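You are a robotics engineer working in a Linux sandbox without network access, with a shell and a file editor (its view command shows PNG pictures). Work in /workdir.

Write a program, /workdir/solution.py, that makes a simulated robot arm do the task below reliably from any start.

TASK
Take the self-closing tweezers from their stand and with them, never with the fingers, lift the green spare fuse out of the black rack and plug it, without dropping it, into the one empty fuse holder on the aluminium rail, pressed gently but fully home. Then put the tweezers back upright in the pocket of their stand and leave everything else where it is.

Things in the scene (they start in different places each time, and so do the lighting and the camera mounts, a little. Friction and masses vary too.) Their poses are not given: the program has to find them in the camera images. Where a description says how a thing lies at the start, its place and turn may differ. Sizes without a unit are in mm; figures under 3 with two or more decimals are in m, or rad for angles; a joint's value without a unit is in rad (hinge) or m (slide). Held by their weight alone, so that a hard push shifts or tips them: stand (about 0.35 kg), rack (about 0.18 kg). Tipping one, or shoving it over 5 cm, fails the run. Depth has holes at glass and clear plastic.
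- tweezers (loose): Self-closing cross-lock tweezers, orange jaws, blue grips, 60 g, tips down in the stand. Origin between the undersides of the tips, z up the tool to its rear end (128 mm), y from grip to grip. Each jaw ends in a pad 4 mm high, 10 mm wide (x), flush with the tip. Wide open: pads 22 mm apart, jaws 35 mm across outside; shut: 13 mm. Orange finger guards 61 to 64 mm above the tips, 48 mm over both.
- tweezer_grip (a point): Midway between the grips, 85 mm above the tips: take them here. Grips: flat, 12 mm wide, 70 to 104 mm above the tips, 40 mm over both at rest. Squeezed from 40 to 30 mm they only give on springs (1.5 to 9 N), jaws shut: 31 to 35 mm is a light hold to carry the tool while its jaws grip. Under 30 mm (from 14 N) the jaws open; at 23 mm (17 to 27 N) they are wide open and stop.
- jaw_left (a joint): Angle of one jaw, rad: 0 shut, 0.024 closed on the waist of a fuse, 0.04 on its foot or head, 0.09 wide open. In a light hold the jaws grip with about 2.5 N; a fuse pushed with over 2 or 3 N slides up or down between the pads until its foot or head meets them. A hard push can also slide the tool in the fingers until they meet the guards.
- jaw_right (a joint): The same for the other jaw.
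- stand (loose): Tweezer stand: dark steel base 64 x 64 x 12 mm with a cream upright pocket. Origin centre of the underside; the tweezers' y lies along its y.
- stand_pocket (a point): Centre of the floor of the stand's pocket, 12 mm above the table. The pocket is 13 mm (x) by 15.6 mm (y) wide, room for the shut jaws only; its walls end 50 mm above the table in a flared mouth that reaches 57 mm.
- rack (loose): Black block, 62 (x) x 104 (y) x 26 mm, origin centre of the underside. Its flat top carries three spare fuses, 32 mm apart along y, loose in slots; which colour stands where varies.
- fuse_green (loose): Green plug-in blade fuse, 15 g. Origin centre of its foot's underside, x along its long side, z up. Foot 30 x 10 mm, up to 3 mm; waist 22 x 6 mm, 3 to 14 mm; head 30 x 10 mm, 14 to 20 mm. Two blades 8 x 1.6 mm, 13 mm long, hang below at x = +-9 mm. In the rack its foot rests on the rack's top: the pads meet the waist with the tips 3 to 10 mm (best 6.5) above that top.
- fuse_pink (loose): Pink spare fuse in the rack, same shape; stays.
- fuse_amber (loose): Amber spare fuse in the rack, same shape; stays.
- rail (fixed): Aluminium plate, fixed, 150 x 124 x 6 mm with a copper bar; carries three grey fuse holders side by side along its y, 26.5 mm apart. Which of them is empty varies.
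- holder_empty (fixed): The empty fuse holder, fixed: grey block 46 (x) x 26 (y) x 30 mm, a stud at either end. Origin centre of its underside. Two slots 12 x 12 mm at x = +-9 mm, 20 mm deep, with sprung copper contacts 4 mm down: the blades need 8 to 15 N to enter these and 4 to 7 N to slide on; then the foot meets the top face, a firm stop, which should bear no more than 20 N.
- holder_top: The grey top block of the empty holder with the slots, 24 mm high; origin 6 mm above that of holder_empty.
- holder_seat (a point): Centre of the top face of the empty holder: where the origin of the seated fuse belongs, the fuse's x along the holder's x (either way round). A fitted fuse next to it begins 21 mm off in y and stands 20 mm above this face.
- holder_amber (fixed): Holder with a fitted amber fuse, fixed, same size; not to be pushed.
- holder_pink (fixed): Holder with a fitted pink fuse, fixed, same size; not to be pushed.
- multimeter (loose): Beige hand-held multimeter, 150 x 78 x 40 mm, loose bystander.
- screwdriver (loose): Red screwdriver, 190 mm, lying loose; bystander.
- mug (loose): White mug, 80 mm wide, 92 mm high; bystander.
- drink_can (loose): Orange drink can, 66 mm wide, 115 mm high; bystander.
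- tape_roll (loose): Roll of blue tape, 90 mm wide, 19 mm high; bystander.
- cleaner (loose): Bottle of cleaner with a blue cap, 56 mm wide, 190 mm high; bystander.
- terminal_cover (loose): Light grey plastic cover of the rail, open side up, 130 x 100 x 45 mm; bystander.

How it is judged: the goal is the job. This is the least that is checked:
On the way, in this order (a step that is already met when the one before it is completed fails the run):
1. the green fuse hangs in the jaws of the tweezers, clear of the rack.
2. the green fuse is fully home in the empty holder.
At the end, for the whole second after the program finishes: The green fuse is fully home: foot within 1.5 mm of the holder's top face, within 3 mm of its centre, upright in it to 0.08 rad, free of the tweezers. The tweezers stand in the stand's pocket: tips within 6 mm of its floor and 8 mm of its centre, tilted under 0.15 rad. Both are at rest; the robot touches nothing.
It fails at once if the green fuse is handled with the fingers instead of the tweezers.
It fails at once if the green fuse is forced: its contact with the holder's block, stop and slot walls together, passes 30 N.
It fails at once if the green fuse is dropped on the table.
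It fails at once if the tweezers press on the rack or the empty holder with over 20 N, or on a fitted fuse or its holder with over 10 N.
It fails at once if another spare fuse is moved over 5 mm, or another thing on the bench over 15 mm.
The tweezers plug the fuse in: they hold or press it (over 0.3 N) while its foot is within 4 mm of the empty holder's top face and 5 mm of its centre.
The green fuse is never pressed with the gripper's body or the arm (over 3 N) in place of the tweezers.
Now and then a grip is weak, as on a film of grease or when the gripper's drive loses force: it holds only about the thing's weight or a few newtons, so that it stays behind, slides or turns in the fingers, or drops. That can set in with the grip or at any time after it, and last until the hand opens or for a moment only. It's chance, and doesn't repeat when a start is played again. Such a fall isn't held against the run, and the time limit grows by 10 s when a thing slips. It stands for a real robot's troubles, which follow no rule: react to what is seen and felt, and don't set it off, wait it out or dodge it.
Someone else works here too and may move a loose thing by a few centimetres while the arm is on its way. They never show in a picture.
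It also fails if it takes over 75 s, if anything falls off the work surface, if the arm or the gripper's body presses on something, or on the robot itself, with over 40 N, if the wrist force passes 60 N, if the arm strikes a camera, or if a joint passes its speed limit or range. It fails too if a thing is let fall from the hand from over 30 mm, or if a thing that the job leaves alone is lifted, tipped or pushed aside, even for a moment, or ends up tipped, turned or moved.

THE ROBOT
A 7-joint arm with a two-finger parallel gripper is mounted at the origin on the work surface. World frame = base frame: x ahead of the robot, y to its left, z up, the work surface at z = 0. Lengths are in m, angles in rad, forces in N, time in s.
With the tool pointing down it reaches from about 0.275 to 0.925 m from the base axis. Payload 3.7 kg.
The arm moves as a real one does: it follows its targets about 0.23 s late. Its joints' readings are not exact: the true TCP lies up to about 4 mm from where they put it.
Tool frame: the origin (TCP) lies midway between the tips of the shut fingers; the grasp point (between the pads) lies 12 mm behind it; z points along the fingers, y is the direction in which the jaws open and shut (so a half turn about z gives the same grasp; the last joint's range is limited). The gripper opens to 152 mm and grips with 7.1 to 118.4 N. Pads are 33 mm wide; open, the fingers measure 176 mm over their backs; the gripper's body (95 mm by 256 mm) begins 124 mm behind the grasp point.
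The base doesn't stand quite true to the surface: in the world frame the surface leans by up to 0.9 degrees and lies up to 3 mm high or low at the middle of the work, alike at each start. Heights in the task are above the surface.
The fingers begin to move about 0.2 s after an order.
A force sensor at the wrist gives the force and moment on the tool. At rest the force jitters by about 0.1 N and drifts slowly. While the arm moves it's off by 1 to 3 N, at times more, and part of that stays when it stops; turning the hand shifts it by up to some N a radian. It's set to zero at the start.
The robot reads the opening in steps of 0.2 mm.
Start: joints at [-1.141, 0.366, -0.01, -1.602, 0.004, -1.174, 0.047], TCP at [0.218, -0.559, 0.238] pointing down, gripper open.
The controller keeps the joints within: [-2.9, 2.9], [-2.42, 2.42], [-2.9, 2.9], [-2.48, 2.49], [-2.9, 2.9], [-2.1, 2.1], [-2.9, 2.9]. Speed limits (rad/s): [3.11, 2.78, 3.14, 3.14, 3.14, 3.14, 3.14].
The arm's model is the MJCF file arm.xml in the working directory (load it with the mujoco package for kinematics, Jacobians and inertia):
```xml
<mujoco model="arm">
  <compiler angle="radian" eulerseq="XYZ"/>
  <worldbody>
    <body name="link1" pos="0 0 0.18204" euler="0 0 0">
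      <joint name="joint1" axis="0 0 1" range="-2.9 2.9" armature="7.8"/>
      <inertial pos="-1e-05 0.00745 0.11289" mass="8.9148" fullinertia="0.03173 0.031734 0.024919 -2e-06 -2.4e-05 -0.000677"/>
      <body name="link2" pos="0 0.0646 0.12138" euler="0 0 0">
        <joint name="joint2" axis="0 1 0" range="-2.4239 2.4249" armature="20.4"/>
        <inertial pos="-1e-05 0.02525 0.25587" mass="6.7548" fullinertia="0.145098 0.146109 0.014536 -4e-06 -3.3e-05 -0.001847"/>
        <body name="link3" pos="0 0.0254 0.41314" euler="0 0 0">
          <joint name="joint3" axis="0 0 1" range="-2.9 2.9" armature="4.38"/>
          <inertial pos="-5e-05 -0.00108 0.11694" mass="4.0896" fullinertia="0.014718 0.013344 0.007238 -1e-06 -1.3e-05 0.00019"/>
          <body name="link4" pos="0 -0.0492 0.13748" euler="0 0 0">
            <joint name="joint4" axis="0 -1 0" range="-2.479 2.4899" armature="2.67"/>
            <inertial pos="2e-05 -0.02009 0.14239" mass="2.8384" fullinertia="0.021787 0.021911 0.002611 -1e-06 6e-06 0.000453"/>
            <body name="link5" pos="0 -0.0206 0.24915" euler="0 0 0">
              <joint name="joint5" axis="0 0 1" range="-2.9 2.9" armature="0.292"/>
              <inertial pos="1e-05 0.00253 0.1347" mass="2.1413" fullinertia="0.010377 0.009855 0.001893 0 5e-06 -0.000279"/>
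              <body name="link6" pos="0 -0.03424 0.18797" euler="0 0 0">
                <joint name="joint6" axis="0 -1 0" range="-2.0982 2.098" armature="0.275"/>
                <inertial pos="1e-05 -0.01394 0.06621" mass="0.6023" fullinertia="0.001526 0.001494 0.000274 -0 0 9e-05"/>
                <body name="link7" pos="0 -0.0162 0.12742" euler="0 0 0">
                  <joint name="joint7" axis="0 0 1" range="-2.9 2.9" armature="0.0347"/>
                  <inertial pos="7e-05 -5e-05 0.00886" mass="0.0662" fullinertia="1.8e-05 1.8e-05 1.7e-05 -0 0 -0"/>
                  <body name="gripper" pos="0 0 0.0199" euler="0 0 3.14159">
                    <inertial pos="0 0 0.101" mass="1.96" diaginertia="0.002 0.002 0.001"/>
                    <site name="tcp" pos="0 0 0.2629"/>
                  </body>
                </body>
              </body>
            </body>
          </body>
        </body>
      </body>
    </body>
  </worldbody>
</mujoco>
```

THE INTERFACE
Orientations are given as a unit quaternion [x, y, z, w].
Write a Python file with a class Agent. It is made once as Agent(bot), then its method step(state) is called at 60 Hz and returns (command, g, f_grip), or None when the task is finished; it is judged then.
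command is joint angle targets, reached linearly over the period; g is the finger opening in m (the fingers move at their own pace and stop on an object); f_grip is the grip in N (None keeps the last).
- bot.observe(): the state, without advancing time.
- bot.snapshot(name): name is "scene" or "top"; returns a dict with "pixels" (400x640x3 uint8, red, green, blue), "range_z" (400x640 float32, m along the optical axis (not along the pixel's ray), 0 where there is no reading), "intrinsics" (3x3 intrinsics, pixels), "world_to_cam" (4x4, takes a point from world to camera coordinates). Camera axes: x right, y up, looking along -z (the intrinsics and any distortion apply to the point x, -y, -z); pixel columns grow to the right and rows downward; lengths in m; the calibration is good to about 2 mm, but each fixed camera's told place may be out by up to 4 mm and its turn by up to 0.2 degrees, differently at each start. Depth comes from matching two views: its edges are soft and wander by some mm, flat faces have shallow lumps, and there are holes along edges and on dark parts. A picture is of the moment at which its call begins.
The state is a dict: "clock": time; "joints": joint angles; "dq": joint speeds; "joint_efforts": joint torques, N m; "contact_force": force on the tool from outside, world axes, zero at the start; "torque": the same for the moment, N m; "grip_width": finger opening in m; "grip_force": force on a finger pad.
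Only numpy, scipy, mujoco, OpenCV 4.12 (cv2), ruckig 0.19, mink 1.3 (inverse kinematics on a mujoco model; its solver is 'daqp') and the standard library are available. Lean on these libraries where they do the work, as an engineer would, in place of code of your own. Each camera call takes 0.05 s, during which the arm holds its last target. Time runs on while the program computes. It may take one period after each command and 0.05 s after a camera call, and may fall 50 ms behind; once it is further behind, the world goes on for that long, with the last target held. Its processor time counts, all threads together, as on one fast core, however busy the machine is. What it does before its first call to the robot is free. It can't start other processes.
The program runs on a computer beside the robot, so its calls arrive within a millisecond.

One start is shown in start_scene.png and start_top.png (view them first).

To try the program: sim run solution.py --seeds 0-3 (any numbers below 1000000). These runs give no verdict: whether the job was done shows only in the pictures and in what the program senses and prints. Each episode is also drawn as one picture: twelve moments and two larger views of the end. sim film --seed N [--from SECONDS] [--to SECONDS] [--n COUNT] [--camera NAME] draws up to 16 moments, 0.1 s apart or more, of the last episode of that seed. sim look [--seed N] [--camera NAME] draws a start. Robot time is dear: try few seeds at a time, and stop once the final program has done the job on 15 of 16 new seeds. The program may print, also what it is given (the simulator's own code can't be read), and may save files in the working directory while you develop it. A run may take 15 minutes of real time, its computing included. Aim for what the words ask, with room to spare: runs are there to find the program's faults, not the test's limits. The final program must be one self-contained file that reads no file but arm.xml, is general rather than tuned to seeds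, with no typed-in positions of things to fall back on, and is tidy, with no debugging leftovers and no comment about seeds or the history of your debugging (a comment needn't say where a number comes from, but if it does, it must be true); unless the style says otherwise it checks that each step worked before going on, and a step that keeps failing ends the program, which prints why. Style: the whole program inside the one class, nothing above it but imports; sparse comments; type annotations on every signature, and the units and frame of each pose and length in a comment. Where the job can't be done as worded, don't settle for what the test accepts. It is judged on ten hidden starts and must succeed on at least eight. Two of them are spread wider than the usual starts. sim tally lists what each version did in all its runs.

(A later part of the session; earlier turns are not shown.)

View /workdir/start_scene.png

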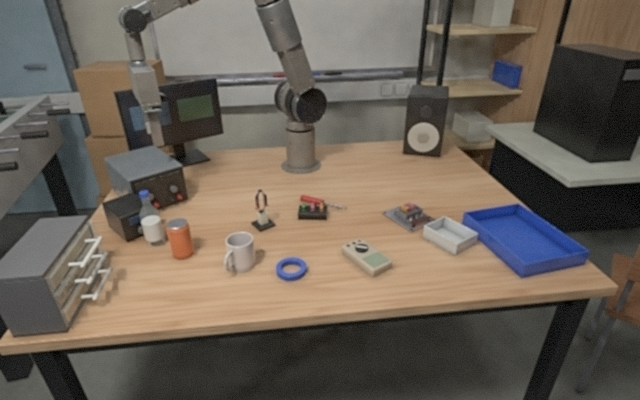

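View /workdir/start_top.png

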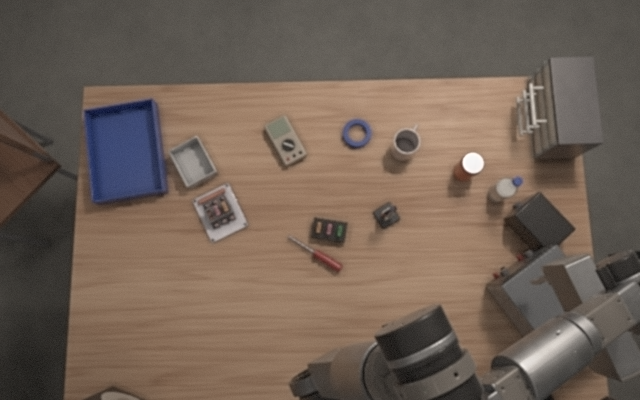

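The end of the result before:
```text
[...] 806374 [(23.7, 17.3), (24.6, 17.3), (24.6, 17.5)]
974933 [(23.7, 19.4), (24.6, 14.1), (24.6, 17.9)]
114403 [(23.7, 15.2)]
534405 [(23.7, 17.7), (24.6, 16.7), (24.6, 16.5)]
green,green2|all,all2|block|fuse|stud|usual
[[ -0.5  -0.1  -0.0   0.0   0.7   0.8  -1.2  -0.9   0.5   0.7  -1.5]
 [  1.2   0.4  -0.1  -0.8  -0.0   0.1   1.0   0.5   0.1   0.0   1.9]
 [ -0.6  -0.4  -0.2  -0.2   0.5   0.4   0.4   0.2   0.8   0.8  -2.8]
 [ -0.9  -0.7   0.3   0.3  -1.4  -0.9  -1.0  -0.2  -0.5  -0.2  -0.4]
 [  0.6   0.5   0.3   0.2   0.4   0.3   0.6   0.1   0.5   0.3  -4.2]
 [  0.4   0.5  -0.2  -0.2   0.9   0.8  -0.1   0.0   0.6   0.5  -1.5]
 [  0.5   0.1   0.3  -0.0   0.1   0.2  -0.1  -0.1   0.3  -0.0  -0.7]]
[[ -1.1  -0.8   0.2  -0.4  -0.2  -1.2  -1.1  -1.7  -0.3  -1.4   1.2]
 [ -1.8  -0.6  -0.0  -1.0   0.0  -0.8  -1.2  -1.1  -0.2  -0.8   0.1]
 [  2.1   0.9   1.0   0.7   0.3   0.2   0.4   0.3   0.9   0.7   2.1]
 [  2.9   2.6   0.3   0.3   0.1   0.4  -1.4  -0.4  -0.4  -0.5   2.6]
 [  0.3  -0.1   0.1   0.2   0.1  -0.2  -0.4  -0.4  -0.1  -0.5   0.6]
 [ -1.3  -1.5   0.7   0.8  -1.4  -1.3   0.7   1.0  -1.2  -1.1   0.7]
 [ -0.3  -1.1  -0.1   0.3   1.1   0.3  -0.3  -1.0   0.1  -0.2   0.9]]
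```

```bash
cd /workdir; cat > dev/t9.py <<'E'
import sys;sys.path.insert(0,'dev')
from vw import *
np.set_printoptions(precision=1,suppress=True,linewidth=220,formatter={'float':lambda x:f'{x:5.1f}'})
R=[]
for f in sorted(glob.glob('data/cap*')):
    c=pickle.load(open(f,'rb'))
    class B:
        k=0
        def observe(s):return c['st']
        def snapshot(s,n):s.k+=1;return c[n][s.k%4]
    a=solution.Agent(B());a._survey();v=a._picture('top');row=[]
    for n,fos,pitch,z in(('rack',[('',),('fuse',),(f'fuse{a.green}',)],.032,.046),('rail',[('',),('fuse','slot'),('fuse',),('slot',),('screw',)],.0265,.056)):
        pl=a.places[n];P=a._pose(pl[0],pl[1],0,pl[2]);parts=a._thing(n)
        for fo in fos:
            x=np.zeros(2)
            for _ in range(2):x,m=a._fit(v,lambda x:a._placed(parts,P@a._pose(*x,0)),x,[.001,.001],(1,0,0,0),fo)
            row+=list(x*1e3)
        yy,xx=np.meshgrid(np.arange(48,-48,-.2),np.arange(30,-30,-.2))
        uv=a._project(v,np.dstack([xx/1e3,yy/1e3,xx*0+z])@P[:3,:3].T+P[:3,3]).astype(np.float32)
        cf=cv2.remap(v['rgb'],uv[...,0],uv[...,1],cv2.INTER_CUBIC);o=[]
        for k in(-1,0,1):
            if n=='rail' and k==a.empty or n=='rack' and k!=a.green:continue
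            u=int(240-pitch*5e3*k);p=cf[:,u-50:u+50];w=(p[...,1]-p[...,0]+.06*p[...,1]) if n=='rack' else p[...,0]-p[...,1:].min(-1)
            w=np.clip(w-.5*w.max(),0,None);r_,c_=np.indices(w.shape);o.append([(150-(r_*w).sum()/w.sum())/5,(50-(c_*w).sum()/w.sum())/5])
        row+=list(np.mean(o,0))
    R.append(row)
R=np.array(R);print('rack all,fuses,green,centroid | rail all,fuse+slot,fuse,slot,screw,centroid');print(R[:,::2]);print(R[:,::2].mean(0));print(R[:,1::2])
E
OMP_NUM_THREADS=1 python dev/t9.py
```

```text
rack all,fuses,green,centroid | rail all,fuse+slot,fuse,slot,screw,centroid
[[  0.1   1.3   0.9  -2.4   0.3   1.3   1.7   1.1   0.3  -0.0]
 [ -0.4   0.4   0.0  -2.6  -0.3  -3.3  -2.0  -3.5  -2.9  -4.6]
 [ -0.0   0.1   0.7  -1.3   0.2   1.9   1.7   2.0   1.6   2.1]
 [  0.0   0.8   0.5  -1.2  -0.1   0.7   1.4   0.8   0.0  -0.7]
 [ -0.1   0.2  -0.0  -2.0   0.2   1.3   1.7   1.1   0.7   0.5]
 [  0.0   0.4   1.0  -2.5  -0.1   1.3   1.8   2.2   0.6   0.3]
 [ -0.1   0.7   1.3  -2.2  -0.0   0.4   1.6   0.6   0.5  -0.2]
 [ -0.5   0.1   0.4  -2.7  -0.6   0.6   0.8   0.6   1.3  -0.1]
 [ -0.2   1.4   1.8  -3.2  -0.2  -3.6  -2.8  -4.5  -3.4  -4.1]
 [ -0.3   0.2   0.2  -2.5   0.4   2.5   3.4   1.6   0.5   0.1]
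 [ -0.3   1.1   2.5  -2.5   0.0   1.1   1.6   1.0   0.7   0.3]
 [  0.0   0.9   1.5  -2.1   0.2   2.6   2.1   0.9   1.4  -0.2]]
[ -0.1   0.6   0.9  -2.3   0.0   0.6   1.1   0.3   0.1  -0.6]
[[  0.0   0.4   0.4   0.0   0.5   0.6   0.9   0.5   0.1  -0.1]
 [ -0.0   0.2   0.3   0.0   0.2   1.9   1.1   2.2   1.6   0.5]
 [ -0.0  -0.1   0.1  -0.4   0.4   0.4   1.3   1.6   1.0   0.8]
 [  0.1   0.7   0.4  -1.0   0.2   0.2   0.2   0.0  -0.2  -0.3]
 [ -0.0   0.1   0.1  -0.2   0.1   1.0   1.0   0.7   0.5   0.0]
 [  0.0   0.2  -0.3  -0.1   0.1  -0.3  -0.4   0.1   0.1  -0.2]
 [ -0.3  -0.6   0.2   0.3  -0.3   0.9   1.9   0.8   0.7  -0.4]
 [  0.3   0.1   0.2   0.5  -0.2   0.7  -0.0   0.7   1.5  -0.2]
 [ -0.1   0.4   0.7  -0.1  -0.1  -0.8   0.2  -0.2   0.8  -0.4]
 [  0.0   0.2   0.1  -0.0   0.2   0.5   1.7   0.7   1.3   0.4]
 [ -0.0  -0.6  -0.2   0.2  -0.3   0.0   0.4  -0.1   1.1  -0.4]
 [  0.1  -1.1  -1.0  -0.7  -0.0   2.2   2.3   2.5   2.4   0.9]]
```

```bash
cd /workdir; cat > /tmp/e.py <<'E'
import sys;sys.path.insert(0,'dev');from ed import *
rep("0.032, 0.0240, 0.0230","0.032, 0.0228, 0.0222")
between("    # Centre of the work","    def __init__",'''    THINGS = ("rack", "rail", "stand")
    # Entries of the error estimate, m. The first nine are the true hand position less the read one,
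    # at each thing (bench frame); then the tips' x, y (hand frame) and the fuse's x, z in the jaws.
    TOOL_X, TOOL_Y, FUSE_X, FUSE_Z = 9, 10, 11, 12

''')
between("        # Kalman filter","        # The guards' distance",'''        self.error, self.covariance = np.zeros(13), np.zeros((13, 13))
        self.covariance[:9, :9] = (np.kron(np.ones((3, 3)), np.diag([0.004, 0.004, 0.0035]) ** 2)
                                   + np.kron(np.eye(3), np.diag([0.001, 0.002, 0.0007]) ** 2))
''')
rep("self.spread","self.covariance")
rep('''self._loosen_estimate([9], 0.004)''','''self._reset(self.TOOL_X, 0.0, 0.004)''')
rep('''        self._loosen_estimate([10, 11], 0.004)
''','''        self._reset(self.FUSE_X, 0.0, 0.01)
        self._reset(self.FUSE_Z, -self.WAIST, 0.01)
''')
between('''        jacobian = np.zeros((3, 12))''','''        if point == "hand"''','''        at = np.argmin([np.linalg.norm(self.places[name][:2] - hand[:2, 3]) for name in self.THINGS])
        jacobian = np.zeros((3, 13))
        jacobian[:, 3 * at:3 * at + 3] = np.eye(3)
''')
rep("jacobian[:, 9] = hand[:3, 0]","jacobian[:, [self.TOOL_X, self.TOOL_Y]] = hand[:3, :2]")
rep("jacobian[:, 10:] = pose","jacobian[:, [self.FUSE_X, self.FUSE_Z]] = pose")
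rep("[0.023, 0.030], [22, 0]","[0.0226, 0.0295], [22, 0]")
between("    def _learn(self","    def _sight(",'''    def _learn(self, point: str, position: np.ndarray, axis: np.ndarray, sigma: float) -> None:
        """Kalman update with a point's bench position (m), known along one axis to sigma (m)."""
        pose, jacobian = self._chain(point, self._hand())
        row = axis @ jacobian
        gain = self.covariance @ row / (row @ self.covariance @ row + sigma ** 2)
        self.error += gain * (axis @ (position - pose[:3, 3]) - row @ self.error)
        self.covariance -= np.outer(gain, row @ self.covariance)

    def _learn_height(self, height: float) -> None:
        self._learn("fuse", np.array([0, 0, height]), np.array([0, 0, 1.0]), 0.0004)

    def _reset(self, entry: int, value: float, sigma: float = 0.0) -> None:
        self.covariance[entry, :] = self.covariance[:, entry] = 0.0
        self.error[entry], self.covariance[entry, entry] = value, sigma ** 2

    def _forget_grasp(self) -> None:
        self.slid = self.turned = 0.0
        self._reset(self.TOOL_X, 0.0)
        self._reset(self.TOOL_Y, 0.0)

''')
rep("self._learn_foot_on_pads()","self._reset(self.FUSE_Z, -self.FOOT)")
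rep("self._hand()[:3, :1].T","self._hand()[:3, 0]");rep("foot[:3, :1].T","foot[:3, 0]");rep("foot[:3, 2:3].T","foot[:3, 2]")
rep('''            self._learn("hand", position, axes, 0.001)
''','''            self._learn("hand", position, axes[0], 0.0007)
            self._learn("hand", position, axes[1], 0.0015)
''')
rep('''        axes = np.linalg.svd(ray[None])[2][1:]
''','''        axes = np.array([np.cross(ray, [0, 0, 1]), np.cross(np.cross(ray, [0, 0, 1]), ray)])
        axes /= np.linalg.norm(axes, axis=1, keepdims=True)
''')
rep("the two axes it is seen along, and the misfit","the view's right and up axes, and the misfit")
rep("(2, 1, 1, 0, 0, 0), focus, self.backdrop)","(2, 2, 1, 1, 0, 0, 0), focus, self.backdrop)")
between("    def _sight_tool(","    def _held_parts(",'''    def _sight_tool(self, name: str, view: View) -> bool:
        """Updates where the tips or the fuse are; False if the tweezers have slipped."""
        if self.state["grip_force"] < 0.3:
            raise RuntimeError("the tweezers fell out of the fingers")
        self._reset(self.TOOL_Y, 0.0, 0.002)
        focus = ("fuse", "jaw") if self.loaded else ("jaw", "pad", "guard")
        position, axes, misfit = self._sight("fuse", name, view, focus)
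        right, up = abs(axes @ (position - self._held("fuse")[:3, 3]))
        slipped = False
        if misfit > 0.25 or right > 0.006 or up > 0.004:
            slipped = self._measure_slip(name, view, axes[0])
            position, axes, misfit = self._sight("fuse", name, view, focus)
        if misfit < 0.4:
            self._learn("fuse", position, axes[0], 0.0006)
            self._learn("fuse", position, axes[1], 0.0015)
        return not slipped or self._report(f"the tweezers hang {self.slid * 1e3:.0f} mm low, {self.turned:.2f} rad askew")

    def _measure_slip(self, name: str, view: View, right: np.ndarray) -> bool:
        """Fits the whole tool; takes over its slide and turn, and says so, if they have changed."""
        before = self.slid, self.turned

        def build(slip: np.ndarray) -> list[Agent.Part]:
            self.slid, self.turned = slip[:2]
            return self._placed(self._held_parts(), self._pose(*(self.scene_shift[name] + slip[2] * right)))

        focus, steps = ("fuse", "jaw", "pad", "arm", "guard", "bow", "rear"), [0.001, 0.015, 0.001]
        fits = [self._fit(view, build, np.array([slid, turned, 0]), steps, (2, 1, 1, 0), focus, self.backdrop)
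                for slid in (0.005, 0.015, 0.025, 0.035) for turned in (-0.15, 0.0, 0.15)]
        best = fits[np.argmin([misfit for _, misfit in fits])][0]
        (slid, turned, _), misfit = self._fit(view, build, best, steps, (1, 0, 0, 0), focus, self.backdrop)
        self.slid, self.turned = before
        if misfit > 0.5:
            return False
        if abs(turned - self.turned) > 0.06:
            self.slid, self.turned = max(slid, 0.0), turned
        elif abs(slid - self.slid) > 0.004:
            self.slid = max(slid, 0.0)
        return (self.slid, self.turned) != before

''')
between('''        touch = self.SEAT + self.BLADES
''','''    def _press_home''','''        touch = self.SEAT + self.BLADES
        length = np.r_[self._site("rail", 0)[:2, 0], 0, 0, 0]
        first, side = self._aim("rail", touch), 1.0
        for along in (0.0, 0.0032, -0.0032, 0.006, -0.006):
            goal = first + side * along * length
            goal[2] = self._aim("rail", touch + 0.0025)[2]
            yield from self._travel(goal, 0.06)
            yield from self._settle(0.0008, 1.5)
            zero = yield from self._tare()
            # A push slides the fuse in the jaws until its foot meets the pads.
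            self._reset(self.FUSE_Z, -self.FOOT)
            if not (yield from self._lower(self._aim("rail", touch - 0.002), 0.006, 5.5, zero)):
                if (yield from self._press_home(zero)):
                    return True
            height = self._held("fuse")[2, 3]
            self._report(f"the fuse stopped {(height - self.SEAT) * 1e3:.1f} mm above its seat")
            if abs(height - touch) < 0.004:
                self._learn_height(touch)
            if not along:
                side = np.copysign(1.0, (self._aim("rail", touch) - first) @ length)
            yield from self._lift_off()
            yield from self._rise(touch + 0.012, 0.06)
        return False

''')
rep("if gap > min(play, self.PLAY) + 0.002:","if gap > self.PLAY + 0.001:")
rep("tolerance: float = 0.0007) -> Steps:","tolerance: float = 0.0007, patience: float = 0.8) -> Steps:");rep("range(48)","range(round(patience / self.DT))")
rep('''name: str, height: float, along: float = 0.0) -> np.ndarray:
        """The target that puts the tips or the fuse upright on a site, moved along its x (m)."""
        site = self._site(name, height) @ self._pose(along, 0, 0)''','''name: str, height: float) -> np.ndarray:
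        """The target that puts the tips or the fuse upright over a site at a bench height (m)."""
        site = self._site(name, height)''')
rep('''        if self.state["grip_force"] > 10.0:
            if self._sight_tool("rail", self._picture("scene")) or self._held("tips")[2, 3] > self.SEAT + self.HEAD:
                return True
''','''        if self.state["grip_force"] > 0.3:
            self._sight_tool("rail", self._picture("scene"))
            if self._held("tips")[2, 3] > self.SEAT + self.HEAD + 0.002:
                return True
''')
rep('''            yield from self._set_fingers(self.SPREAD)
            return self._report("the pads missed the fuse's waist")
''','''            yield from self._set_fingers(self.SPREAD, 0.001)
            if self._jaws_open():
                return self._report("the pads missed the fuse's waist")
            yield from self._set_fingers(self.HOLD)
''')
rep('''        yield from self._set_fingers(opening)
        self.slid +=''','''        yield from self._set_fingers(opening, 0.001)
        self._reset(self.TOOL_Y, 0.0)
        self.slid +=''')
rep(''' > 0.8 * self.empty_grip or not self._is_standing()''',''' > 0.3''')
rep('''        if not self._is_standing():''','''        if not self._is_standing(self._picture("scene")):''')
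between("    def _is_standing(","    def _colour(",'''    def _is_standing(self, view: View) -> bool:
        floor = self._pose(*self.scene_shift["stand"]) @ self._site("stand", self.POCKET_FLOOR)

        def build(lean: np.ndarray) -> list[Agent.Part]:
            pose = np.eye(4)
            pose[:3, :3] = Rotation.from_rotvec([*lean, 0]).as_matrix()
            return self._placed(self._tweezers(40, 0), floor @ pose)

        focus = ("grip", "guard", "bow", "rear")
        lean, misfit = self._fit(view, build, np.zeros(2), [0.01, 0.015], (2, 2, 1, 1, 0, 0), focus, self.backdrop)
        return bool(misfit < 0.5 and np.linalg.norm(lean) < 0.15)

''')
rep('for name in ("rack", "rail", "stand"):','for name in self.THINGS:')
rep("(abs(points - [*self.MIDDLE, 0]) < [0.36, 0.6, 0.025]).all(1)]","(abs(points - [0.55, 0, 0]) < [0.36, 0.6, 0.025]).all(1)]  # within the arm's reach")
between('''        else:
            guesses = [self._refine''','''        if not found:''','''        usual = np.mean(list(self.scene_shift.values()) or [np.zeros(3)], axis=0)
        found = []
        for guess in guesses:
            place, misfit = self._refine(name, top, self._refine(name, top, guess, True)[0], True)
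            seen, scene_misfit = self._refine(name, scene, self._refine(name, scene, place + usual, False)[0], False)
            agree = np.linalg.norm(seen - place - usual) < 0.015 and scene_misfit < 0.6
            if name != "stand":
                # Shadows bias the outline; the small features fix the position better.
                place, seen = (self._refine(name, view, start, False, ("fuse", "slot", "screw"))[0]
                               for view, start in ((top, place), (scene, seen)))
            if misfit < 0.6:
                found.append((misfit + min(scene_misfit, 0.5), place, seen - place if agree else usual))
''')
rep("place: np.ndarray, turn: bool) -> tuple[np.ndarray, float]:","place: np.ndarray, turn: bool,\n                focus: tuple[str, ...] = (\"\",)) -> tuple[np.ndarray, float]:")
rep("steps, (2, 1, 1, 0, 0, 0))","steps, (1, 1, 0, 0, 0, 0) if focus[0] else (2, 1, 1, 0, 0, 0), focus)")
rep('''        free, misfit = self._fit(view, build, place[:len(steps)], steps, (1, 1, 0, 0, 0, 0) if focus[0] else (2, 1, 1, 0, 0, 0), focus)''','''        blurs = (1, 0, 0, 0, 0, 0) if focus[0] else (2, 1, 1, 0, 0, 0)
        free, misfit = self._fit(view, build, place[:len(steps)], steps, blurs, focus)''')
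rep("* [0.6, 1]) < 0.0035 or","* [0.6, 1]) < 0.004 or")
save()
E
python /tmp/e.py; python - <<'E'
s=open('dev/wrap.py').read()
s=s.replace("def _refine(s,name,view,place,turn):","def _refine(s,name,view,place,turn,*k):").replace("place,turn);","place,turn,*k);").replace("error spread","error covariance")
s=s.replace("""        yield from super()._job()
        s._picture('top')""","""        try:yield from super()._job()
        except RuntimeError:
            s._picture('top');raise
        s._picture('top')""")
s=s.replace("    def _set_fingers","""    def _is_standing(s,v):
        f=s._fit
        def g(*a):
            r=f(*a);s.say('standing',r[0],round(r[1],2));return r
        s._fit=g;r=super()._is_standing(v);del s._fit;return r
    def _set_fingers""")
open('dev/wrap.py','w').write(s)
E
OMP_NUM_THREADS=1 python dev/off.py; mkdir -p old; mv data/run_* old/;  sim run dev/wrap.py --seeds 6-13 | grep -v -e locate -e drawn -e HEIGHT -e printed -e 'grip 32'; python dev/ins.py 8
```

View /workdir/pics/a.png

```text
[ 625.96  -13.81  -49.8     0.71   -1.9   417.48  334.53   18.02    5.85   -3.53  479.88 -160.85  -56.74    3.28   -2.33   -1.      1.  ]
   range [1.09 0.48 0.86 1.52 0.85 1.44 0.32 0.31 1.55 0.96 1.31 0.78 2.83 1.98 0.87 0.   0.  ] 2.4
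[ 639.86  -16.22    5.02    1.56   -6.09  484.77  202.61  -33.76    2.08   -6.56  476.   -103.07   53.89    3.42   -6.68    1.      1.  ]
   range [0.66 0.48 1.27 1.8  0.61 1.08 0.66 0.5  1.5  0.56 0.91 0.3  0.81 1.88 0.93 0.   0.  ] 2.5
[ 544.71   42.89    1.52    1.45    1.92  418.71  205.53   20.45    0.42    1.6   463.62 -165.16    9.81   -0.86   -0.08    1.     -1.  ]
   range [0.8  0.46 0.27 0.94 1.39 0.85 0.28 0.84 0.83 0.99 1.05 0.37 0.23 1.36 0.63 0.   0.  ] 2.3
[ 467.28   82.67  -34.93   -3.76   -1.73  546.18  257.59  -39.52   -3.72   -1.09  460.86 -162.01  -48.58   -6.06   -1.32    1.      1.  ]
   range [1.65 0.76 0.19 3.9  0.85 2.08 0.87 0.33 3.57 1.31 1.78 0.71 1.2  3.51 1.04 0.   0.  ] 2.4
[ 668.2  -107.76  -21.62    5.67    1.12  624.21  224.27    1.59    4.65    2.36  425.9  -234.19  -31.6     4.7     1.9     0.      0.  ]
   range [1.6  0.74 0.32 2.82 1.12 1.25 1.16 0.32 1.91 1.77 1.61 1.03 0.64 2.23 1.41 0.   0.  ] 2.5
[ 588.35  -55.6   -26.84    1.32   -0.96  475.56  211.98   36.7     2.52   -0.74  540.8  -251.03  -24.69    1.48    0.12   -1.     -1.  ]
   range [0.7  0.69 0.15 0.95 0.88 1.22 0.72 0.58 3.09 1.15 0.52 0.65 0.63 1.43 0.54 0.   0.  ] 2.4
[ 707.66 -110.44   -2.4     5.33    0.92  454.41  262.2   -15.52    3.63   -2.75  418.9  -180.6   -50.84    2.89   -0.31    1.      0.  ]
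   range [1.13 0.25 0.64 1.61 0.42 1.51 0.76 0.25 1.96 0.9  1.37 0.85 2.27 2.34 1.1  0.   0.  ] 2.3
[ 647.82  -27.82   35.75   -0.05   -1.79  617.78  291.32  -35.81    1.83    0.68  412.87 -277.59  -14.44    0.7    -2.56    1.      1.  ]
   range [0.89 0.62 1.1  1.92 0.93 1.34 1.19 0.33 1.81 1.71 0.76 0.77 0.66 2.64 1.06 0.   0.  ] 2.4
[ 669.79  124.47  -15.38    2.23    5.73  519.09  166.75  -17.04    1.58    5.75  471.1  -290.58  -42.37    4.33    5.4    -1.     -1.  ]
   range [1.69 0.66 0.54 2.85 0.72 1.81 0.91 1.13 3.05 1.79 1.68 0.99 0.63 1.61 1.42 0.   0.  ] 2.3
[ 587.92    5.96  -11.89   -3.24   -1.75  564.95  333.58   -1.81   -4.67   -2.62  454.23 -261.2    34.04   -6.4    -1.56   -1.     -1.  ]
   range [1.58 0.9  0.59 2.66 1.48 1.8  1.25 0.78 3.28 1.39 1.29 0.77 2.15 2.48 1.51 0.   0.  ] 2.4
[ 557.91 -130.04  -24.43    9.47    4.7   519.15  285.2    11.46    8.4     5.55  418.84 -256.5    34.11   12.22    5.33    0.     -1.  ]
   range [1.46 1.45 0.32 2.52 2.13 1.68 1.55 0.4  3.09 1.88 1.69 1.3  0.89 3.29 1.56 0.   0.  ] 2.3
[ 631.83  -95.66    1.42    9.51   -2.22  588.15  171.15  -36.94    8.94   -5.26  362.98 -357.01  -55.97   10.21   -1.09    1.      0.  ]
   range [0.7  0.34 0.91 1.24 0.6  0.76 0.52 0.4  2.14 0.88 0.79 0.68 0.86 1.43 0.65 0.   0.  ] 2.4
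seed 6: ran (43.05 s, 2.38 s of it while the program computed)
  peaks (forces smoothed over 0.04 s; joint_speed as a share of its limit): {'wrist_N': 13.05, 'joint_speed': 0.53}
    ID 1799217009.271575
    [5.0] refine stand [ 413.04 -280.3    -0.14] [-0.74 -0.21  0.  ] 0.14
    [5.0] sight hand stand [-2.37  1.69  4.45] 0.11
    [6.3] refine stand [ 412.16 -279.74   -0.14] [-1.62  0.35  0.  ] 0.16
    [8.9] lower True z 14.94 F 10.2 gf 4.6 o [-2.5   1.62  3.61] [0. 0. 0. 0.] 0.0
    [14.8] sight fuse rack [-0.36  2.3   0.88] 0.09
    [14.8] refine rack [647.01 -29.75   0.36] [-0.93 -0.01  0.  ] 0.17
    [20.3] sight fuse rack [0.09 1.1  0.03] 0.05
    [23.4] sight fuse rail [-0.72 -2.46 -0.41] 0.04
    [28.9] lower True z 40.13 F 13.3 gf 5.72 o [-6.03  0.34  1.25] [ 1.12 -0.89  0.04 -3.  ] 0.0
    [31.1] grip 23.5 27.14
    [32.3] sight fuse rail [-1.07 -0.18  1.53] 0.09
    [32.5] seated [ 0.26 -0.15] 0.14
    [36.1] sight fuse stand [ 0.19  1.42 -0.68] 0.03
    [36.1] refine stand [ 410.79 -280.02   -0.14] [-2.99  0.07  0.  ] 0.11
    [39.9] lower True z 11.39 F 7.4 gf 6.92 o [-5.81  1.31  1.28] [ 0.76  1.14  0.29 -3.  ] 8.3
    [41.5] standing [0.01 0.01] 0.13
    Done at 41.5 s
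seed 7: ran (46.02 s, 2.33 s of it while the program computed)
  peaks (forces smoothed over 0.04 s; joint_speed as a share of its limit): {'wrist_N': 15.75, 'joint_speed': 0.31}
    ID 1799217009.316968
    [4.7] refine stand [ 430.36 -232.51   -0.32] [ 0.3  -0.09  0.  ] 0.13
    [4.7] sight hand stand [-1.35  2.3   2.44] 0.1
    [6.1] refine stand [ 430.76 -232.45   -0.32] [ 0.71 -0.03  0.  ] 0.14
    [9.1] lower True z 12.68 F 10.3 gf 5.47 o [-1.41  2.23  1.99] [0. 0. 0. 0.] 0.0
    [14.8] sight fuse rack [ 0.14  1.28 -0.2 ] 0.18
    [14.8] refine rack [ 672.91 -106.22   -0.22] [-0.48  0.48  0.  ] 0.07
    [21.1] sight fuse rack [-0.57 -0.69  0.86] 0.1
    [24.2] sight fuse rail [ 0.01 -0.71 -0.38] 0.07
    [32.4] lower True z 35.64 F 12.3 gf 5.86 o [-1.31  1.59  1.66] [ 0.06 -0.28 -0.19 -3.  ] 0.0
    [34.4] grip 23.5 27.1
    [35.6] sight fuse rail [-0.14 -1.11 -0.36] 0.07
    [35.8] seated [-0.65 -0.71] 0.19
    [39.1] sight fuse stand [-0.8  -0.47  1.6 ] 0.15
    [39.1] refine stand [ 429.25 -232.23   -0.32] [-0.8   0.19  0.  ] 0.13
    [42.8] lower True z 12.07 F 7.9 gf 6.88 o [-1.64  2.16  1.87] [ 0.04 -0.41 -0.04 -3.  ] 6.1
    [44.5] standing [-0.   -0.01] 0.16
    Done at 44.5 s
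seed 8: ran (65.36 s, 2.31 s of it while the program computed)
  peaks (forces smoothed over 0.04 s; joint_speed as a share of its limit): {'wrist_N': 22.26, 'joint_speed': 0.43}
    ID 1799217009.164691
    [5.3] refine stand [ 431.3  -251.05    0.34] [-0.53  0.08  0.  ] 0.13
    [5.3] sight hand stand [-2.01 -1.38  4.92] 0.03
    [6.6] refine stand [ 430.71 -251.48    0.34] [-1.12 -0.34  0.  ] 0.15
    [9.4] lower True z 13.94 F 11.3 gf 5.64 o [-2.21 -1.38  3.99] [0. 0. 0. 0.] 0.0
    [15.4] sight fuse rack [-0.67  0.76  1.11] 0.04
    [15.4] refine rack [ 566.61 -124.82   -0.24] [-1.09  0.46  0.  ] 0.08
    [20.9] sight fuse rack [-0.79  2.26  1.28] 0.03
    [24.2] sight fuse rail [-1.56 -5.17 -0.01] 0.02
    [28.8] lower True z 45.55 F 19.3 gf 9.37 o [-3.19 -3.85  2.83] [-0.39 -1.93 -0.63 -3.  ] 0.0
    28.8 s: the fuse stopped 9.6 mm above its seat
    [32.4] lower True z 51.7 F 5.8 gf 7.19 o [-2.46 -3.84  5.78] [-0.5  -2.   -0.97 -3.  ] 0.0
    32.4 s: the fuse stopped 15.7 mm above its seat
    [36.3] lower True z 47.17 F 20.1 gf 10.42 o [-2.76 -3.86  4.53] [-0.46 -1.96 -0.83 -3.  ] 0.0
    36.3 s: the fuse stopped 11.2 mm above its seat
    [38.9] lower True z 51.57 F 5.8 gf 8.68 o [-2.65 -3.89  5.11] [-0.45 -1.94 -0.89 -3.  ] 0.0
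    38.9 s: the fuse stopped 15.6 mm above its seat
    [41.6] lower True z 50.81 F 5.7 gf 7.18 o [-2.91 -3.9   4.49] [-0.34 -1.94 -0.78 -3.  ] 0.0
    41.6 s: the fuse stopped 14.8 mm above its seat
    [43.6] sight fuse rail [ 1.74 -0.25 -3.25] 0.04
    [45.3] lower True z 50.7 F 5.8 gf 7.16 o [-2.51 -4.09  4.1 ] [-0.22 -0.13 -0.05 -3.  ] 0.0
    45.3 s: the fuse stopped 14.7 mm above its seat
    [51.5] lower True z 37.59 F 12.4 gf 8.87 o [-2.71 -4.09  3.83] [-0.13 -0.11 -0.03 -3.  ] 0.0
    [53.5] grip 23.5 27.15
    [54.7] sight fuse rail [-0.52 -2.15 -0.26] 0.05
    [54.8] seated [0.74 0.49] 0.18
    [58.3] sight fuse stand [-0.03  0.99 -0.16] 0.03
    [58.3] refine stand [ 431.54 -251.47    0.34] [-0.29 -0.34  0.  ] 0.13
    [62.1] lower True z 12.13 F 6.0 gf 6.89 o [-3.42 -1.51  2.78] [-0.03  0.79  0.25 -3.  ] 6.1
    [63.8] standing [0.01 0.03] 0.15
    Done at 63.8 s
seed 9: ran (43.15 s, 2.23 s of it while the program computed)
  peaks (forces smoothed over 0.04 s; joint_speed as a share of its limit): {'wrist_N': 14.61, 'joint_speed': 0.45}
    ID 1799217008.938230
    [5.2] refine stand [ 447.54 -262.81    0.33] [-0.25  0.16  0.  ] 0.13
    [5.2] sight hand stand [ 1.01  5.26 -3.72] 0.12
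    [6.5] refine stand [ 448.37 -262.89    0.33] [0.58 0.09 0.  ] 0.13
    [9.7] lower True z 12.15 F 11.4 gf 5.36 o [ 1.25  5.18 -2.97] [0. 0. 0. 0.] 0.0
    [15.6] sight fuse rack [-0.65  0.87  1.12] 0.08
    [15.6] refine rack [583.98   4.18  -0.12] [-0.32  0.2   0.  ] 0.08
    [21.0] sight fuse rack [ 0.76 -0.04 -1.26] 0.04
    [24.1] sight fuse rail [-0.31 -1.42 -0.34] 0.03
    [29.2] lower True z 39.99 F 12.1 gf 5.73 o [ 1.3   3.58 -2.39] [-0.6  -0.57  0.05 -3.  ] 0.0
    [31.5] grip 23.5 26.74
    [32.7] sight fuse rail [ 0.34 -0.18 -0.69] 0.07
    [32.8] seated [-0.69 -2.56] 0.25
    [36.4] sight fuse stand [ 1.6  -0.22 -2.89] 0.04
    [36.4] refine stand [ 447.17 -263.53    0.33] [-0.62 -0.55  0.  ] 0.14
    [40.0] lower True z 12.74 F 5.2 gf 6.99 o [ 1.67  5.2  -2.77] [-0.3  -0.45 -0.29 -3.  ] 8.1
    [41.6] standing [0.03 0.06] 0.14
    Done at 41.6 s
seed 10: ran (42.43 s, 2.47 s of it while the program computed)
  peaks (forces smoothed over 0.04 s; joint_speed as a share of its limit): {'wrist_N': 13.34, 'joint_speed': 0.31}
    ID 1799217070.997103
    [4.8] refine stand [ 474.9  -285.59   -0.42] [ 0.22 -0.1   0.  ] 0.15
    [4.8] sight hand stand [-1.34  1.88  2.08] 0.05
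    [6.2] refine stand [ 473.91 -285.8    -0.42] [-0.77 -0.31  0.  ] 0.17
    [8.8] lower True z 14.35 F 10.3 gf 5.37 o [-1.37  1.83  1.69] [0. 0. 0. 0.] 0.0
    [14.9] sight fuse rack [-1.21 -0.02  1.77] 0.08
    [14.9] refine rack [670.8  129.71  -0.15] [-0.88 -0.62  0.  ] 0.36
    [21.2] sight fuse rack [ 0.   -0.58 -0.16] 0.07
    [24.0] sight fuse rail [-0.22 -1.43 -0.11] 0.03
    [29.0] lower True z 40.01 F 12.2 gf 5.71 o [-3.91  0.21  0.17] [ 0.13 -0.54 -0.02 -3.  ] 0.0
    [31.0] grip 23.5 27.14
    [32.2] sight fuse rail [-0.42 -0.84  0.43] 0.06
    [32.4] seated [-1.13 -0.4 ] 0.13
    [35.6] sight fuse stand [-0.32  0.63  0.39] 0.1
    [35.6] refine stand [ 472.89 -285.67   -0.42] [-1.79 -0.17  0.  ] 0.23
    [39.3] lower True z 12.79 F 7.0 gf 6.92 o [-3.59  1.38  0.  ] [-0.19  0.43  0.12 -3.  ] 8.2
    [40.9] standing [ 0.04 -0.07] 0.12
    Done at 40.9 s
seed 11: ran (42.07 s, 2.33 s of it while the program computed)
  peaks (forces smoothed over 0.04 s; joint_speed as a share of its limit): {'wrist_N': 15.12, 'joint_speed': 0.37}
    ID 1799217074.915104
    [4.6] refine stand [ 373.78 -357.76   -0.56] [-0.44 -0.03  0.  ] 0.14
    [4.6] sight hand stand [-2.    2.79  3.08] 0.07
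    [5.9] refine stand [ 377.12 -356.88   -0.56] [2.9  0.85 0.  ] 0.3
    [8.2] lower True z 16.01 F 10.9 gf 5.4 o [-2.03  2.71  2.53] [0. 0. 0. 0.] 0.0
    [14.2] sight fuse rack [-0.88 -0.75  1.3 ] 0.06
    [14.2] refine rack [640.23 -97.74   0.01] [-1.25  0.03  0.  ] 0.18
    [19.7] sight fuse rack [ 0.28 -0.26 -0.43] 0.03
    [22.6] sight fuse rail [-0.3   0.83  0.78] 0.02
    [28.1] lower True z 39.25 F 12.1 gf 5.73 o [-6.27  1.66 -0.5 ] [ 0.06  0.15 -0.25 -3.  ] 0.0
    [30.3] grip 23.5 27.13
    [31.5] sight fuse rail [ 0.29  0.7  -0.2 ] 0.07
    [31.6] seated [0.97 0.91] 0.14
    [35.1] sight fuse stand [-1.24  0.34  2.24] 0.07
    [35.1] refine stand [ 375.26 -358.19   -0.56] [ 1.04 -0.46  0.  ] 0.22
    [38.9] lower True z 11.23 F 7.5 gf 6.89 o [-6.04  1.81 -0.68] [-0.47  0.08 -0.07 -3.  ] 7.5
    [40.5] standing [ 0.03 -0.01] 0.06
    Done at 40.5 s
seed 12: ran (42.14 s, 2.39 s of it while the program computed)
  peaks (forces smoothed over 0.04 s; joint_speed as a share of its limit): {'wrist_N': 12.28, 'joint_speed': 0.38}
    ID 1799217076.701703
    [4.8] refine stand [ 527.87 -299.59   -0.41] [0.47 0.26 0.  ] 0.12
    [4.8] sight hand stand [ 2.28  2.98 -5.34] 0.09
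    [6.1] refine stand [ 527.84 -299.53   -0.41] [0.44 0.31 0.  ] 0.2
    [9.0] lower True z 13.59 F 10.6 gf 5.24 o [ 2.54  2.97 -4.25] [0. 0. 0. 0.] 0.0
    [15.1] sight fuse rack [-0.82 -2.54  0.54] 0.05
    [15.1] refine rack [626.7   70.66   0.05] [-1.36 -0.24  0.  ] 0.14
    [20.6] sight fuse rack [-0.11 -1.25 -0.19] 0.04
    [23.3] sight fuse rail [ 0.62 -0.06 -1.06] 0.03
    [28.5] lower True z 40.04 F 12.4 gf 5.71 o [ 1.15  1.05 -5.18] [ 0.12  0.14  0.12 -3.  ] 0.0
    [30.5] grip 23.5 26.82
    [31.7] sight fuse rail [-0.5   1.65  1.65] 0.12
    [31.8] seated [ 1.3  -0.42] 0.31
    [35.3] sight fuse stand [ 0.37  0.03 -0.62] 0.05
    [35.3] refine stand [ 528.94 -299.24   -0.41] [1.54 0.6  0.  ] 0.31
    [39.0] lower True z 11.77 F 6.8 gf 6.97 o [ 1.25  2.59 -5.27] [-0.01  0.04  0.33 -3.  ] 8.8
    [40.6] standing [-0.03  0.02] 0.15
    Done at 40.6 s
seed 13: ran (43.23 s, 2.57 s of it while the program computed)
  peaks (forces smoothed over 0.04 s; joint_speed as a share of its limit): {'wrist_N': 12.98, 'joint_speed': 0.28}
    ID 1799217102.318988
    [5.0] refine stand [ 542.48 -287.83   -0.27] [ 1.47 -0.27  0.  ] 0.15
    [5.0] sight hand stand [-1.18  3.69  1.08] 0.05
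    [6.4] refine stand [ 540.72 -287.4    -0.27] [-0.29  0.17  0.  ] 0.19
    [9.5] lower True z 11.98 F 10.0 gf 5.16 o [-1.14  3.6   0.9 ] [0. 0. 0. 0.] 0.0
    [15.7] sight fuse rack [-0.26 -0.38  0.32] 0.03
    [15.7] refine rack [533.4  142.03   0.29] [-2.57 -0.1   0.  ] 0.1
    [21.0] sight fuse rack [ 0.19  0.69 -0.11] 0.04
    [23.8] sight fuse rail [-0.5  -1.7  -0.23] 0.05
    [29.3] lower True z 40.28 F 12.0 gf 5.71 o [-0.48  1.78  1.43] [-0.21 -0.54 -0.23 -3.  ] 0.0
    [31.4] grip 23.5 27.12
    [32.6] sight fuse rail [-0.39  0.32  0.81] 0.07
    [32.8] seated [-2.57  2.5 ] 0.29
    [36.4] sight fuse stand [-0.25  0.58  0.27] 0.08
    [36.4] refine stand [ 542.35 -287.19   -0.27] [1.34 0.37 0.  ] 0.15
    [40.1] lower True z 11.5 F 7.5 gf 6.92 o [-0.19  3.75  1.47] [-0.46  0.43 -0.1  -3.  ] 9.0
    [41.7] standing [ 0.   -0.03] 0.11
    Done at 41.7 s
8 run
008.938230 green rel nbrs x,y [-1.15 -2.2 ]
009.164691 green rel nbrs x,y [-1.37 -0.41]
009.271575 green rel nbrs x,y [-2.87 -0.73]
009.316968 green rel nbrs x,y [-3.11  0.  ]
070.997103 green rel nbrs x,y [-0.42  0.09]
074.915104 green rel nbrs x,y [-2.35  0.08]
076.701703 green rel nbrs x,y [-0.23  0.36]
102.318988 green rel nbrs x,y [-5.07  0.27]
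```

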